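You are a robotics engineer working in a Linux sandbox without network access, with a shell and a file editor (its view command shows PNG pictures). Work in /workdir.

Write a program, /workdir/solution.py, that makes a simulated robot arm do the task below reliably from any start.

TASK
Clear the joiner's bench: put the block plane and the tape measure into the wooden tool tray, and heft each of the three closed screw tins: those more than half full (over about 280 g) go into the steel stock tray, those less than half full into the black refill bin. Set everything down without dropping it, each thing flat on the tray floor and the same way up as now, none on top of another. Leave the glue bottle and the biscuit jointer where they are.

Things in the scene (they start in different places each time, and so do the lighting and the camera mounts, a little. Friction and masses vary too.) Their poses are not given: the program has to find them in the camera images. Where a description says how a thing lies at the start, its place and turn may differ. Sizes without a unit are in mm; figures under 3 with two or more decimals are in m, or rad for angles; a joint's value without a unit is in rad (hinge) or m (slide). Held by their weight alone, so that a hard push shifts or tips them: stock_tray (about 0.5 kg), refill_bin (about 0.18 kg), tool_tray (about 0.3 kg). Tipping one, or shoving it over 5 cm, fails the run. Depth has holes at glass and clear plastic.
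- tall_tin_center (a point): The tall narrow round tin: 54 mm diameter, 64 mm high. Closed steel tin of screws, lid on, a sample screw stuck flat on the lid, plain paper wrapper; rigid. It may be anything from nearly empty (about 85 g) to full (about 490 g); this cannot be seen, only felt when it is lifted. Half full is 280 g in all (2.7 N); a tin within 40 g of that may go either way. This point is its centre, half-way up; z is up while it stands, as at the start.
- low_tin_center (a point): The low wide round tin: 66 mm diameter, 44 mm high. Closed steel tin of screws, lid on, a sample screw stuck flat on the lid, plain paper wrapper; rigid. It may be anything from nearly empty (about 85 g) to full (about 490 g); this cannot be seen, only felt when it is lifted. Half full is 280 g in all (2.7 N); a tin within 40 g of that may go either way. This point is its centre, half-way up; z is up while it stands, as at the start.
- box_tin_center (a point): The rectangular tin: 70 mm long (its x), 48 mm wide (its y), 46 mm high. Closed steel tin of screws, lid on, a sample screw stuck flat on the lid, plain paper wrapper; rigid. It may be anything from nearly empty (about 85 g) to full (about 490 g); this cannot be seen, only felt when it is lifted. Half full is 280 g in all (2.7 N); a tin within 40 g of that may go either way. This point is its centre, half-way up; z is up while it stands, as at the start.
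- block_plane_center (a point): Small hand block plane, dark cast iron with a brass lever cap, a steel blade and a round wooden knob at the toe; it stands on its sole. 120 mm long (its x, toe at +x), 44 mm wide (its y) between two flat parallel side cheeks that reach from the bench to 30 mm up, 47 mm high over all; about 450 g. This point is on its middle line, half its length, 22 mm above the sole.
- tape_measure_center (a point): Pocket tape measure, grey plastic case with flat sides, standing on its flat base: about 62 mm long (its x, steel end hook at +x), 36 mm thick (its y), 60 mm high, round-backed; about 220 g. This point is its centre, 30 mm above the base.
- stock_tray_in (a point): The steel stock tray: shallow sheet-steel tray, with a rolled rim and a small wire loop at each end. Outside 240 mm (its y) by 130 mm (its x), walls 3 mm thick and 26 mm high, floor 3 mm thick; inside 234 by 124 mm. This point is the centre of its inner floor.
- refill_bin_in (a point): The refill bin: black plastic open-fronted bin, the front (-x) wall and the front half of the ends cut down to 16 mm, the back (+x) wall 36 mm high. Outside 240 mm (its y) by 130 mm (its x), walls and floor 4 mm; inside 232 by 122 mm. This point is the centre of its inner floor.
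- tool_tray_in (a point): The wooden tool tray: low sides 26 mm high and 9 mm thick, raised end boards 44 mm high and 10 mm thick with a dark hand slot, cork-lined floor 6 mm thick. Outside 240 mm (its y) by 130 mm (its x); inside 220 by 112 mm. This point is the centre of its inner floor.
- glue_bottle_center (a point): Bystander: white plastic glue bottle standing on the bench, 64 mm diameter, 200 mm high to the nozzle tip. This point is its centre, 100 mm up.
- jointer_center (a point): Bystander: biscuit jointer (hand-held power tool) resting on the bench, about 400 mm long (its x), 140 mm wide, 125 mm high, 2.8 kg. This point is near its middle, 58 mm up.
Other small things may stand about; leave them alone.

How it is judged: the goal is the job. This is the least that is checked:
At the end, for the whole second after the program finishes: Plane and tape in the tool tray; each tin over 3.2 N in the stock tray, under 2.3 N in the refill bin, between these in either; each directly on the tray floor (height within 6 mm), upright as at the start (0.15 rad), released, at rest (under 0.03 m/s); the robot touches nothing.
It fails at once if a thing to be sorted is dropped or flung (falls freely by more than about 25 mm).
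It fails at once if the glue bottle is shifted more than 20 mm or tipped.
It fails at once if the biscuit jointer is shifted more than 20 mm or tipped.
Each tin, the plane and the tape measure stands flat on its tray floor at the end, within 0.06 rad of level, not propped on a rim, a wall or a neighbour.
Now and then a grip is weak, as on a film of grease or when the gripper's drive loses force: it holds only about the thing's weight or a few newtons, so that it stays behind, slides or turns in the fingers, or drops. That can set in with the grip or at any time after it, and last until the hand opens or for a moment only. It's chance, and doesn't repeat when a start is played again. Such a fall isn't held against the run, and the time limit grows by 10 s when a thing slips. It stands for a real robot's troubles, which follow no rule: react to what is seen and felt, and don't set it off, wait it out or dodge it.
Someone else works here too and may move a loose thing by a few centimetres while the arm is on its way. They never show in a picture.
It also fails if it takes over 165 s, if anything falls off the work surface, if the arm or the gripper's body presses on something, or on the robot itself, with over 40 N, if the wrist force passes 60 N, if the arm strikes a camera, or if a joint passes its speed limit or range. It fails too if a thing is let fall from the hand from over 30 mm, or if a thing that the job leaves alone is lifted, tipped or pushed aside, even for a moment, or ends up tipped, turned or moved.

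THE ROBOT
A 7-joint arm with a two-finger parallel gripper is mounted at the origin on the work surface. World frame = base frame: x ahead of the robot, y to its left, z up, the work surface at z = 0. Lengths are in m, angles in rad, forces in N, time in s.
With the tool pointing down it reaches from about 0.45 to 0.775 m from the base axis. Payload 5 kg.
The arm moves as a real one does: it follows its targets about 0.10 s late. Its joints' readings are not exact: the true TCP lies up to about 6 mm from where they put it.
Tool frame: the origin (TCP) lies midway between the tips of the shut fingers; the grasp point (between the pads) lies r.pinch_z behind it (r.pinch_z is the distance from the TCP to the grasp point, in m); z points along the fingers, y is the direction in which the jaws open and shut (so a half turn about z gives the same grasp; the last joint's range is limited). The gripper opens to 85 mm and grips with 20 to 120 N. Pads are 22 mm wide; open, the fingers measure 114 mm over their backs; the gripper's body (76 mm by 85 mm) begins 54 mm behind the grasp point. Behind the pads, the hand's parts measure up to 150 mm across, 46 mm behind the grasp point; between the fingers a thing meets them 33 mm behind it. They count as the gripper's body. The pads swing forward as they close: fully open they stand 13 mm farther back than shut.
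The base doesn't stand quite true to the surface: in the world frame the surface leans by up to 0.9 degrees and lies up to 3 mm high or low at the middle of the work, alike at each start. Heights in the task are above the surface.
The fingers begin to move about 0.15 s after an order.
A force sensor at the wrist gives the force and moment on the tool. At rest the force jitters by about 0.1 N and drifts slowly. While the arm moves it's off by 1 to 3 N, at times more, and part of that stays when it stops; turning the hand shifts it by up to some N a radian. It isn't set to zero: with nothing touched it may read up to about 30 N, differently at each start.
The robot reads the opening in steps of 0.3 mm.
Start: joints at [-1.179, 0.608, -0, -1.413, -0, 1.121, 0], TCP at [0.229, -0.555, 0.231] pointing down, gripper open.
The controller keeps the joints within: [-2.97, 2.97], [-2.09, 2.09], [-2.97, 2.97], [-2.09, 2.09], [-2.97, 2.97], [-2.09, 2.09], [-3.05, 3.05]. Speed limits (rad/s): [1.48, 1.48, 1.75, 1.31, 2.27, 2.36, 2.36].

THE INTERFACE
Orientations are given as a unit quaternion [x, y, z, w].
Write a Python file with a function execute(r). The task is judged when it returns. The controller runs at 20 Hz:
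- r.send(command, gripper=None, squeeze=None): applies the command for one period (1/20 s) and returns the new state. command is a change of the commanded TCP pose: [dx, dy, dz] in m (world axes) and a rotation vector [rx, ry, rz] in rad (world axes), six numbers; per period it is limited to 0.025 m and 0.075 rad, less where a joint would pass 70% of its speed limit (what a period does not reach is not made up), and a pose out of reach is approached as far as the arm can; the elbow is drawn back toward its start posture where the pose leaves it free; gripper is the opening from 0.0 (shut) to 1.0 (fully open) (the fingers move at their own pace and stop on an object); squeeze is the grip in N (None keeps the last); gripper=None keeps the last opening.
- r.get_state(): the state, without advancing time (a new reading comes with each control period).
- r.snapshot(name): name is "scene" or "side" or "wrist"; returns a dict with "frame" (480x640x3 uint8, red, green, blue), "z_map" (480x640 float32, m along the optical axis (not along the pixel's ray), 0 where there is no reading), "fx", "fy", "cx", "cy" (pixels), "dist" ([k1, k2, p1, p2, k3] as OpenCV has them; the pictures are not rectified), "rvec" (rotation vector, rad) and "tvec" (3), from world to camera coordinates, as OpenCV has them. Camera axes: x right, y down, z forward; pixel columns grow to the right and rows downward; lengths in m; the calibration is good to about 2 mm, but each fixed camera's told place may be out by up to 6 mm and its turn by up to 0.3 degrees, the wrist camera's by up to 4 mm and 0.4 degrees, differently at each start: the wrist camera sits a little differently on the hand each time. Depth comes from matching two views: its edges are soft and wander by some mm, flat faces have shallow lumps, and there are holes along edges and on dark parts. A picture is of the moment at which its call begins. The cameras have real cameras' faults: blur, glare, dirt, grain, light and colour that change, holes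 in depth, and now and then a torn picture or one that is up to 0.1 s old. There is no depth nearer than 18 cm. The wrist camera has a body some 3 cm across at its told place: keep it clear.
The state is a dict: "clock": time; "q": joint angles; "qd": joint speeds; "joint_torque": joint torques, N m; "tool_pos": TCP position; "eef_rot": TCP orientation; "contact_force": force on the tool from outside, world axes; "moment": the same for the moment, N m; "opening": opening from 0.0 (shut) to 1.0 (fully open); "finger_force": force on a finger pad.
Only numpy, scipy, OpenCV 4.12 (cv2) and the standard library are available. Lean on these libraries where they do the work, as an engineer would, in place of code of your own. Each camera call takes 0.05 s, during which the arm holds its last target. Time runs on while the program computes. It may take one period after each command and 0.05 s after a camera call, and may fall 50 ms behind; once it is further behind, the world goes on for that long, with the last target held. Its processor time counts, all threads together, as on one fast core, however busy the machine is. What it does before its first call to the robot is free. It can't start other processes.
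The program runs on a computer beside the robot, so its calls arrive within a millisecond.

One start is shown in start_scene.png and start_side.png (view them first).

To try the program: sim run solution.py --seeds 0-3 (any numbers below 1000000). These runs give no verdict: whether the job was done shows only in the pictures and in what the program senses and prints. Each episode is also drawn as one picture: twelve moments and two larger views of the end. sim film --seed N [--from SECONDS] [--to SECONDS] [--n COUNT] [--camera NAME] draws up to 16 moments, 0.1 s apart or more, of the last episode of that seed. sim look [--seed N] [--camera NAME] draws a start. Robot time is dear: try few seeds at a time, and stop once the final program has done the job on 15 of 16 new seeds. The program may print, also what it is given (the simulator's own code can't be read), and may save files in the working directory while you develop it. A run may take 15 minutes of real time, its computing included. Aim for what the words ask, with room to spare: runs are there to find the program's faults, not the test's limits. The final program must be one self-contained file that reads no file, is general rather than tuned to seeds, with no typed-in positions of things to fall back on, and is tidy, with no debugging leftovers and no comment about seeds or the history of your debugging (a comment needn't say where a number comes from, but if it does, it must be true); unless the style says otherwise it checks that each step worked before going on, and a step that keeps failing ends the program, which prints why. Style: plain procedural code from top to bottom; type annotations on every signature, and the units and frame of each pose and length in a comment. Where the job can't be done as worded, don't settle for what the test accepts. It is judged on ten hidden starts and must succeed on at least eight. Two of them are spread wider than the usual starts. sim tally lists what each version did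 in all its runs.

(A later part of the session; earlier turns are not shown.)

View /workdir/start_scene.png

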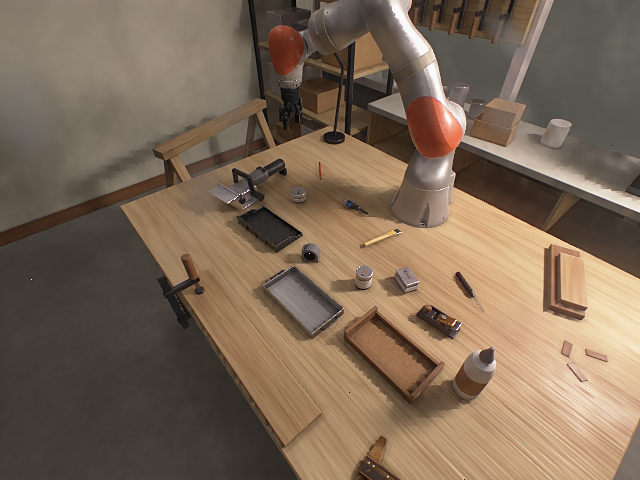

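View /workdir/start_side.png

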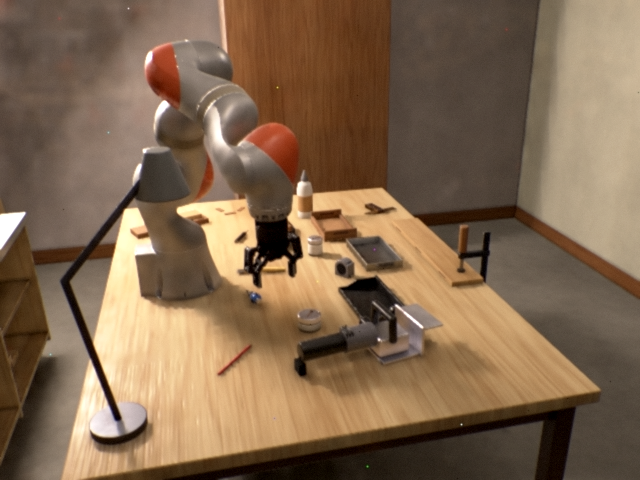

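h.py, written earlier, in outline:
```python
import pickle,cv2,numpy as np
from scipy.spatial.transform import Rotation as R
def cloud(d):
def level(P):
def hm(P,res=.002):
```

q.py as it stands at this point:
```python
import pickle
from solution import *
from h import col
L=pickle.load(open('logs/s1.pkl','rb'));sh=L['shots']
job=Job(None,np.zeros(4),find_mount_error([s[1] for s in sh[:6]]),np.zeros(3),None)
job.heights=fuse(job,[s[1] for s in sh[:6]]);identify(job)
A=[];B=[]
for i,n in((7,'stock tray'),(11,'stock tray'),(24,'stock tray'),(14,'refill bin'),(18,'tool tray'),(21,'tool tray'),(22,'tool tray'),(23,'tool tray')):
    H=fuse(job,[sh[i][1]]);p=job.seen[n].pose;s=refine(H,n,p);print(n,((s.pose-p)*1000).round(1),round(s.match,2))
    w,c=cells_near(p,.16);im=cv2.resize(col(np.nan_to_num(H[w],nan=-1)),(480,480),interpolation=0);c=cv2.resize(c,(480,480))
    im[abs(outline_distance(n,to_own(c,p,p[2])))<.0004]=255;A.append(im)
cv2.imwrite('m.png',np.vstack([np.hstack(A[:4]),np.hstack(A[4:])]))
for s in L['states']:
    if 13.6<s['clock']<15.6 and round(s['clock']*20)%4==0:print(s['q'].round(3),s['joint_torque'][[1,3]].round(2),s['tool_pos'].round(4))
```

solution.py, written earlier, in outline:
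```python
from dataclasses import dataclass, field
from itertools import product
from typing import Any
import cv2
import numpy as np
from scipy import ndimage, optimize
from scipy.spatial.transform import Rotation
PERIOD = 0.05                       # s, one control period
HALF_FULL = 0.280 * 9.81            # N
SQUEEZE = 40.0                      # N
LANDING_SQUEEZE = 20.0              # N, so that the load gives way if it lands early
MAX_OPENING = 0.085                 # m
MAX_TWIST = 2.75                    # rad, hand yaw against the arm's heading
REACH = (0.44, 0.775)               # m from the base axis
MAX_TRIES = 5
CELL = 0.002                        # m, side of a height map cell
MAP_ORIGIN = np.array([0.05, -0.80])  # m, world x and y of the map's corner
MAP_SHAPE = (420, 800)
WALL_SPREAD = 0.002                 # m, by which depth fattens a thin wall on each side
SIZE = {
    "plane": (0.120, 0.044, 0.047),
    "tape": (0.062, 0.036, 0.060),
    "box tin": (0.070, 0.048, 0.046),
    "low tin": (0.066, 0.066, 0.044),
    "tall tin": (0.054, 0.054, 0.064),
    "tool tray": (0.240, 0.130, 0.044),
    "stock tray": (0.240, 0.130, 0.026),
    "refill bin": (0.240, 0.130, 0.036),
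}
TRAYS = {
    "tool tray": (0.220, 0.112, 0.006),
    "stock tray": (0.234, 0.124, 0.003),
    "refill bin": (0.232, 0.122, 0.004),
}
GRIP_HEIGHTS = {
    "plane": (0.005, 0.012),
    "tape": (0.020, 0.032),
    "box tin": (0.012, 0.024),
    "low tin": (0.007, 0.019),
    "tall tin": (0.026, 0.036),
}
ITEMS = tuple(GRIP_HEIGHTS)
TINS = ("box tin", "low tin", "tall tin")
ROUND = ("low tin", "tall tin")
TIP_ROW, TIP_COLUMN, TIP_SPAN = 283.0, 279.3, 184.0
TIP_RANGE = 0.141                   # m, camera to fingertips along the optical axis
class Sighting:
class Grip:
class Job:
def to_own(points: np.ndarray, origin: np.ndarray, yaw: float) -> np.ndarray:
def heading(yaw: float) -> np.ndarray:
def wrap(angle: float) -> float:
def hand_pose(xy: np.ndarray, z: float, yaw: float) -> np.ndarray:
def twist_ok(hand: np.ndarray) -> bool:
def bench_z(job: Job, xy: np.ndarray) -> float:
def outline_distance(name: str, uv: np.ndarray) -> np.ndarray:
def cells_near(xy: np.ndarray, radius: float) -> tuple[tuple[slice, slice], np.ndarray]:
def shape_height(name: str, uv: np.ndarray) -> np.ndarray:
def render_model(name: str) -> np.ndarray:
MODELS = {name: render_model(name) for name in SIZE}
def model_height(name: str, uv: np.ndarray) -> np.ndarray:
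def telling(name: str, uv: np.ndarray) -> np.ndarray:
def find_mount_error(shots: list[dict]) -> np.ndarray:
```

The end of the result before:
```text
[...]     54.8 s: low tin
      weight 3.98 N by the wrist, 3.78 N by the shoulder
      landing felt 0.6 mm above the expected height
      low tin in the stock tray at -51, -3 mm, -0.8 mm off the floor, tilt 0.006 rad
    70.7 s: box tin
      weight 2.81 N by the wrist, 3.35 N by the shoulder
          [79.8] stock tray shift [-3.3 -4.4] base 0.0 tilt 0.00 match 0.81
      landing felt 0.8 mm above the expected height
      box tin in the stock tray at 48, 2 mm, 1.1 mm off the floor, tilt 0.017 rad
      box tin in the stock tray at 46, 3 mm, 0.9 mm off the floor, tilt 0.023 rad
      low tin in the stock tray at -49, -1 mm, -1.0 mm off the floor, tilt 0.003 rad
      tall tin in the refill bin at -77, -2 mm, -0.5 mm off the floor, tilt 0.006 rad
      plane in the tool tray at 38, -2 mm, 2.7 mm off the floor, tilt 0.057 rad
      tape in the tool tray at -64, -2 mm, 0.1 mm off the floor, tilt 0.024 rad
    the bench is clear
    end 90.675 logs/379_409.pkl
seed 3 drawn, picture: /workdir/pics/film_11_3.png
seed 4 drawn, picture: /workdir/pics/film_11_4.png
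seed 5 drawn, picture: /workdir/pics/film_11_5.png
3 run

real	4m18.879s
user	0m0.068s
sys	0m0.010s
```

```bash
cd /workdir; cat > w.py <<'E'
import pickle,glob,numpy as np
from scipy.spatial.transform import Rotation as R
D=[.36,0,.42,0,.4,0,.126];AL=np.radians([-90,90,90,-90,-90,90,0])
def reg(q):
    T=np.eye(4);F=[T]
    for a,d,al in zip(q,D,AL):
        c,s,ca,sa=np.cos(a),np.sin(a),np.cos(al),np.sin(al)
        T=T@np.array([[c,-s*ca,s*sa,0],[s,c*ca,-c*sa,0],[0,sa,ca,d],[0,0,0,1]]);F.append(T)
    Y=np.zeros((7,28))
    for j in range(7):
        z,o=F[j][:3,2],F[j][:3,3];w=np.cross([0,0,1],z)
        for i in range(j,7):
            Y[j,4*i]=w@(F[i+1][:3,3]-o);Y[j,4*i+1:4*i+4]=w@F[i+1][:3,:3]
    return Y,F
for fn in sorted(glob.glob('logs/*.pkl')):
    S=pickle.load(open(fn,'rb'))['states'];g=lambda k:np.array([s[k] for s in S])
    p,q,tq,f,ff,t=g('tool_pos'),g('q'),g('joint_torque'),g('contact_force'),g('finger_force'),g('clock')
    v=np.r_[1,np.linalg.norm(np.diff(p,axis=0),axis=1)+abs(np.diff(q[:,6]))*.02]
    rest=np.array([v[max(0,i-1):i+2].max()<1.2e-4 for i in range(len(v))])&(p[:,2]>.07)
    e=np.flatnonzero(rest&(ff==0));Y=np.vstack([reg(q[i])[0][[1,3]] for i in e]);y=tq[e][:,[1,3]].ravel()
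    c=np.linalg.lstsq(Y,y,rcond=1e-4)[0];print(fn,'resid',np.std(Y@c-y).round(3))
    segs=np.split(np.flatnonzero(rest),np.flatnonzero(np.diff(np.flatnonzero(rest))>1)+1)
    for k in segs:
        if len(k)<4:continue
        Y,F=reg(q[k].mean(0));res=tq[k].mean(0)-Y@c;lev=np.cross([0,0,1],F[1][:3,2])@p[k].mean(0)
        print('  t%.1f n%d ff%2.0f q3 %.3f fz %.2f W %.2f  fz+W %.2f'%(t[k[0]],len(k),ff[k].mean(),q[k,2].mean(),f[k,2].mean(),res[1]/lev,f[k,2].mean()+res[1]/lev))
E
python3 w.py
```

```bash
cd /workdir; cat > q.py <<'E'
import pickle,sys
from solution import *
from h import col
L=pickle.load(open('logs/410_151.pkl','rb'));sh=L['shots']
for t,d in sh:d['z_map']=d['z_map'].astype(np.float32)
job=Job(None,np.zeros(4),find_mount_error([s[1] for s in sh[:6]]),np.zeros(3),None);print(job.mount_error)
job.heights=fuse(job,[s[1] for s in sh[:6]]);identify(job)
A=[];T=np.array([s[0] for s in sh]);print(T.round(1))
for t,n in((-1,'stock tray'),(21.6,'stock tray'),(26.3,'stock tray'),(36,'stock tray'),(41,'stock tray'),(88.5,'stock tray'),(77,'tool tray'),(84,'tool tray')):
    i=abs(T-t).argmin();H=fuse(job,[sh[i][1]]) if t>0 else job.heights;p=job.seen[n].pose;s=refine(H,n,p);print(T[i],n,((s.pose-p)*1000).round(1),round(s.match,2))
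    w,c=cells_near(p,.16);im=cv2.resize(col(np.nan_to_num(H[w],nan=-1)),(480,480),interpolation=0);c=cv2.resize(c,(480,480))
    im[abs(outline_distance(n,to_own(c,p,p[2])))<.0004]=255;A.append(im)
cv2.imwrite('m.png',np.vstack([np.hstack(A[:4]),np.hstack(A[4:])]))
E
python3 q.py
```

View /workdir/m.png

```text
logs/335_389.pkl resid 0.163
  t0.1 n6 ff 0 q3 0.000 fz 0.30 W 0.69  fz+W 0.99
  t14.0 n8 ff 0 q3 -0.042 fz 0.20 W -0.20  fz+W -0.00
  t18.0 n10 ff42 q3 -0.008 fz -3.78 W 3.48  fz+W -0.30
  t21.7 n5 ff42 q3 -0.125 fz -3.62 W 4.41  fz+W 0.80
  t25.7 n7 ff 0 q3 -0.028 fz 0.06 W -0.04  fz+W 0.02
  t28.6 n8 ff 0 q3 -0.019 fz 0.08 W -0.18  fz+W -0.09
  t32.7 n10 ff43 q3 -0.013 fz -3.92 W 3.88  fz+W -0.04
  t35.6 n5 ff43 q3 -0.006 fz -3.71 W 4.05  fz+W 0.34
  t39.9 n7 ff 0 q3 -0.001 fz 0.30 W -0.07  fz+W 0.23
  t42.0 n8 ff 0 q3 0.011 fz 0.35 W 0.13  fz+W 0.48
  t46.1 n10 ff40 q3 0.002 fz -1.65 W 1.85  fz+W 0.20
  t48.9 n5 ff40 q3 -0.001 fz -1.43 W 1.88  fz+W 0.44
  t53.1 n7 ff 0 q3 -0.000 fz 0.30 W 0.02  fz+W 0.32
  t56.9 n5 ff 0 q3 0.213 fz 0.15 W 0.43  fz+W 0.58
  t60.6 n10 ff45 q3 0.058 fz -2.16 W 2.59  fz+W 0.43
  t70.1 n7 ff 0 q3 0.032 fz 0.24 W -0.34  fz+W -0.09
  t72.5 n5 ff 0 q3 0.199 fz 0.52 W -0.80  fz+W -0.28
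  t76.4 n10 ff41 q3 0.116 fz -4.81 W 4.23  fz+W -0.58
  t81.6 n5 ff41 q3 -0.053 fz -4.71 W 5.46  fz+W 0.75
  t86.3 n6 ff 0 q3 -0.008 fz 0.17 W 0.15  fz+W 0.32
logs/379_409.pkl resid 0.144
  t0.1 n6 ff 0 q3 0.000 fz -1.70 W 0.48  fz+W -1.22
  t13.5 n8 ff 0 q3 0.131 fz -1.82 W -0.23  fz+W -2.05
  t17.6 n10 ff42 q3 0.033 fz -4.07 W 1.61  fz+W -2.45
  t22.4 n5 ff42 q3 0.051 fz -3.80 W 2.18  fz+W -1.62
  t26.4 n7 ff 0 q3 0.011 fz -1.84 W -0.02  fz+W -1.86
  t28.1 n8 ff 0 q3 -0.045 fz -1.69 W -0.32  fz+W -2.01
  t32.3 n10 ff40 q3 -0.015 fz -3.62 W 1.63  fz+W -1.99
  t35.4 n5 ff40 q3 0.043 fz -3.70 W 1.90  fz+W -1.80
  t39.6 n7 ff 0 q3 0.008 fz -1.81 W -0.10  fz+W -1.92
  t42.2 n8 ff 0 q3 0.083 fz -1.67 W -0.46  fz+W -2.13
  t46.4 n10 ff41 q3 0.052 fz -6.10 W 3.89  fz+W -2.21
  t49.8 n5 ff41 q3 -0.020 fz -5.98 W 4.36  fz+W -1.62
  t54.2 n7 ff 0 q3 -0.003 fz -1.74 W -0.07  fz+W -1.82
  t59.4 n4 ff 0 q3 0.148 fz -1.56 W 0.23  fz+W -1.33
  t62.7 n10 ff45 q3 0.068 fz -5.56 W 4.00  fz+W -1.56
  t66.1 n5 ff45 q3 -0.049 fz -5.40 W 4.16  fz+W -1.23
  t70.2 n8 ff 0 q3 -0.009 fz -1.75 W 0.21  fz+W -1.54
  t74.3 n5 ff 0 q3 -0.289 fz -1.78 W 0.02  fz+W -1.76
  t77.9 n10 ff41 q3 -0.073 fz -4.60 W 2.96  fz+W -1.64
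  t85.0 n6 ff 0 q3 -0.021 fz -1.66 W 0.07  fz+W -1.59
logs/395_403.pkl resid 0.14
  t0.1 n6 ff 0 q3 0.000 fz -2.64 W 0.55  fz+W -2.10
  t13.3 n8 ff 0 q3 -0.060 fz -2.49 W -0.17  fz+W -2.66
  t17.5 n10 ff40 q3 -0.019 fz -5.17 W 2.19  fz+W -2.98
  t21.2 n5 ff40 q3 -0.126 fz -4.95 W 2.82  fz+W -2.12
  t25.4 n7 ff 0 q3 -0.026 fz -2.71 W -0.01  fz+W -2.72
  t28.3 n9 ff 0 q3 0.071 fz -2.80 W -0.29  fz+W -3.09
  t32.4 n10 ff44 q3 0.019 fz -4.47 W 1.19  fz+W -3.28
  t40.1 n7 ff 0 q3 -0.005 fz -2.77 W -0.12  fz+W -2.89
  t42.9 n8 ff 0 q3 -0.010 fz -2.79 W 0.20  fz+W -2.58
  t47.0 n10 ff42 q3 -0.002 fz -4.98 W 2.50  fz+W -2.48
  t52.7 n5 ff42 q3 0.005 fz -5.09 W 2.26  fz+W -2.83
  t56.4 n6 ff 0 q3 0.001 fz -2.89 W -0.11  fz+W -3.01
  t58.9 n5 ff 0 q3 0.163 fz -2.67 W 0.04  fz+W -2.64
  t62.5 n11 ff 0 q3 0.106 fz -2.71 W -0.26  fz+W -2.97
  t63.6 n7 ff 0 q3 0.101 fz -2.66 W -0.28  fz+W -2.95
  t67.4 n10 ff41 q3 0.063 fz -4.55 W 1.28  fz+W -3.28
  t71.3 n5 ff41 q3 -0.072 fz -4.32 W 1.81  fz+W -2.51
  t75.7 n7 ff 0 q3 -0.011 fz -2.71 W 0.04  fz+W -2.67
  t79.4 n8 ff 0 q3 0.124 fz -2.72 W 0.38  fz+W -2.34
  t83.8 n10 ff41 q3 0.027 fz -8.00 W 5.31  fz+W -2.69
  t88.2 n4 ff41 q3 -0.097 fz -7.86 W 5.49  fz+W -2.37
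  t92.4 n6 ff 0 q3 -0.020 fz -2.71 W 0.04  fz+W -2.67
logs/410_151.pkl resid 0.138
  t0.1 n6 ff 0 q3 0.000 fz -10.76 W 0.42  fz+W -10.34
  t13.3 n8 ff 0 q3 0.130 fz -10.64 W -0.33  fz+W -10.97
  t17.4 n10 ff45 q3 0.089 fz -14.46 W 2.81  fz+W -11.65
  t23.1 n5 ff45 q3 0.037 fz -14.10 W 3.68  fz+W -10.42
  t26.0 n7 ff 0 q3 0.012 fz -10.67 W 0.04  fz+W -10.62
  t30.1 n5 ff 0 q3 0.118 fz -10.76 W 0.19  fz+W -10.57
  t33.6 n10 ff42 q3 0.033 fz -13.69 W 2.45  fz+W -11.24
  t40.9 n7 ff 0 q3 -0.013 fz -10.84 W 0.14  fz+W -10.69
  t43.5 n5 ff 0 q3 -0.165 fz -10.75 W 0.47  fz+W -10.28
  t47.3 n10 ff41 q3 -0.042 fz -12.82 W 2.00  fz+W -10.83
  t51.4 n5 ff41 q3 0.110 fz -12.83 W 2.13  fz+W -10.70
  t54.8 n7 ff 0 q3 0.031 fz -10.78 W -0.22  fz+W -11.00
  t56.9 n7 ff 0 q3 0.156 fz -10.96 W 0.09  fz+W -10.87
  t60.6 n10 ff41 q3 0.103 fz -12.99 W 1.57  fz+W -11.43
  t67.5 n7 ff 0 q3 -0.015 fz -10.84 W -0.21  fz+W -11.05
  t69.7 n8 ff 0 q3 -0.244 fz -10.80 W -0.20  fz+W -11.00
  t73.9 n10 ff41 q3 -0.163 fz -15.14 W 3.18  fz+W -11.95
  t77.9 n5 ff41 q3 0.074 fz -15.13 W 4.44  fz+W -10.69
  t81.5 n6 ff 0 q3 0.019 fz -10.87 W -0.29  fz+W -11.16
logs/s1.pkl resid 0.166
  t0.1 n6 ff 0 q3 0.000 fz -3.25 W 0.70  fz+W -2.55
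  t1.8 n35 ff 0 q3 0.077 fz -3.26 W 0.68  fz+W -2.59
  t4.8 n35 ff 0 q3 0.118 fz -3.15 W 0.54  fz+W -2.61
  t7.8 n35 ff 0 q3 0.133 fz -3.18 W 0.20  fz+W -2.97
  t10.8 n35 ff 0 q3 0.138 fz -3.29 W -0.16  fz+W -3.45
  t13.8 n35 ff 0 q3 0.140 fz -3.34 W -0.46  fz+W -3.80
  t16.8 n36 ff 0 q3 0.139 fz -3.14 W -0.68  fz+W -3.81
  t22.6 n42 ff 0 q3 -0.030 fz -3.04 W -0.16  fz+W -3.20
  t28.3 n10 ff47 q3 -0.006 fz -6.09 W 2.76  fz+W -3.33
  t31.6 n35 ff47 q3 0.153 fz -5.90 W 3.16  fz+W -2.74
  t34.3 n39 ff47 q3 0.060 fz -5.80 W 3.12  fz+W -2.68
  t39.7 n7 ff 0 q3 0.013 fz -2.95 W 0.10  fz+W -2.84
  t42.5 n13 ff 0 q3 0.090 fz -3.02 W 0.22  fz+W -2.80
  t46.4 n10 ff50 q3 0.058 fz -7.16 W 4.23  fz+W -2.93
  t48.1 n20 ff50 q3 -0.029 fz -7.02 W 4.19  fz+W -2.83
  t50.3 n5 ff50 q3 -0.016 fz -6.95 W 4.18  fz+W -2.77
  t54.2 n7 ff 0 q3 -0.004 fz -3.06 W 0.05  fz+W -3.00
  t56.4 n6 ff 0 q3 -0.009 fz -2.97 W 0.10  fz+W -2.87
  t60.3 n10 ff47 q3 -0.002 fz -4.92 W 1.93  fz+W -2.99
  t68.6 n7 ff 0 q3 0.002 fz -2.98 W 0.16  fz+W -2.82
  t70.6 n41 ff 0 q3 -0.114 fz -3.01 W -0.31  fz+W -3.31
  t76.5 n15 ff 0 q3 -0.022 fz -2.96 W -0.15  fz+W -3.11
  t77.9 n7 ff 0 q3 -0.011 fz -2.83 W -0.09  fz+W -2.92
  t81.9 n10 ff45 q3 -0.003 fz -5.19 W 2.28  fz+W -2.91
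  t86.7 n35 ff45 q3 0.055 fz -5.32 W 2.86  fz+W -2.46
  t89.8 n9 ff45 q3 0.023 fz -5.32 W 2.73  fz+W -2.59
  t93.8 n7 ff 0 q3 0.005 fz -2.93 W 0.21  fz+W -2.71
  t96.5 n7 ff 0 q3 -0.089 fz -3.08 W 0.12  fz+W -2.96
  t100.5 n10 ff46 q3 -0.054 fz -7.44 W 4.62  fz+W -2.81
  t102.8 n35 ff46 q3 0.030 fz -7.44 W 4.91  fz+W -2.53
  t105.9 n4 ff46 q3 0.015 fz -7.42 W 4.76  fz+W -2.66
  t109.8 n7 ff 0 q3 0.003 fz -3.03 W 0.45  fz+W -2.58
  t113.3 n35 ff 0 q3 -0.218 fz -3.00 W 0.12  fz+W -2.88
  t117.2 n34 ff 0 q3 0.064 fz -2.95 W -0.28  fz+W -3.24
  t120.9 n7 ff 0 q3 0.124 fz -2.94 W 0.11  fz+W -2.83
  t121.4 n25 ff 0 q3 0.086 fz -2.93 W -0.01  fz+W -2.94
```

```text
[0.00044343 0.0039967  0.00313333]
[ 1.9  3.2  4.6  6.   7.3  8.6 13.4 21.7 26.3 27.8 28.7 29.8 35.6 41.2
 43.1 50.5 55.1 56.6 63.1 67.8 69.8 76.7 81.8 84.1 85.8 88.6]
1.9 stock tray [-0. -0. -0.] 0.91
21.6917 stock tray [ 0.4  4.4 -4.2] 0.83
26.3417 stock tray [ -0.5   1.6 -13.6] 0.68
35.5917 stock tray [ 0.5  3.1 -3.7] 0.65
41.1583 stock tray [ 0.7  2.3 -0.4] 0.59
88.5833 stock tray [-1.3 -0.5 -1.7] 0.79
76.6917 tool tray [-0.5  2.1  0.9] 1.0
84.0667 tool tray [-0.7 -1.6  2. ] 0.98
```

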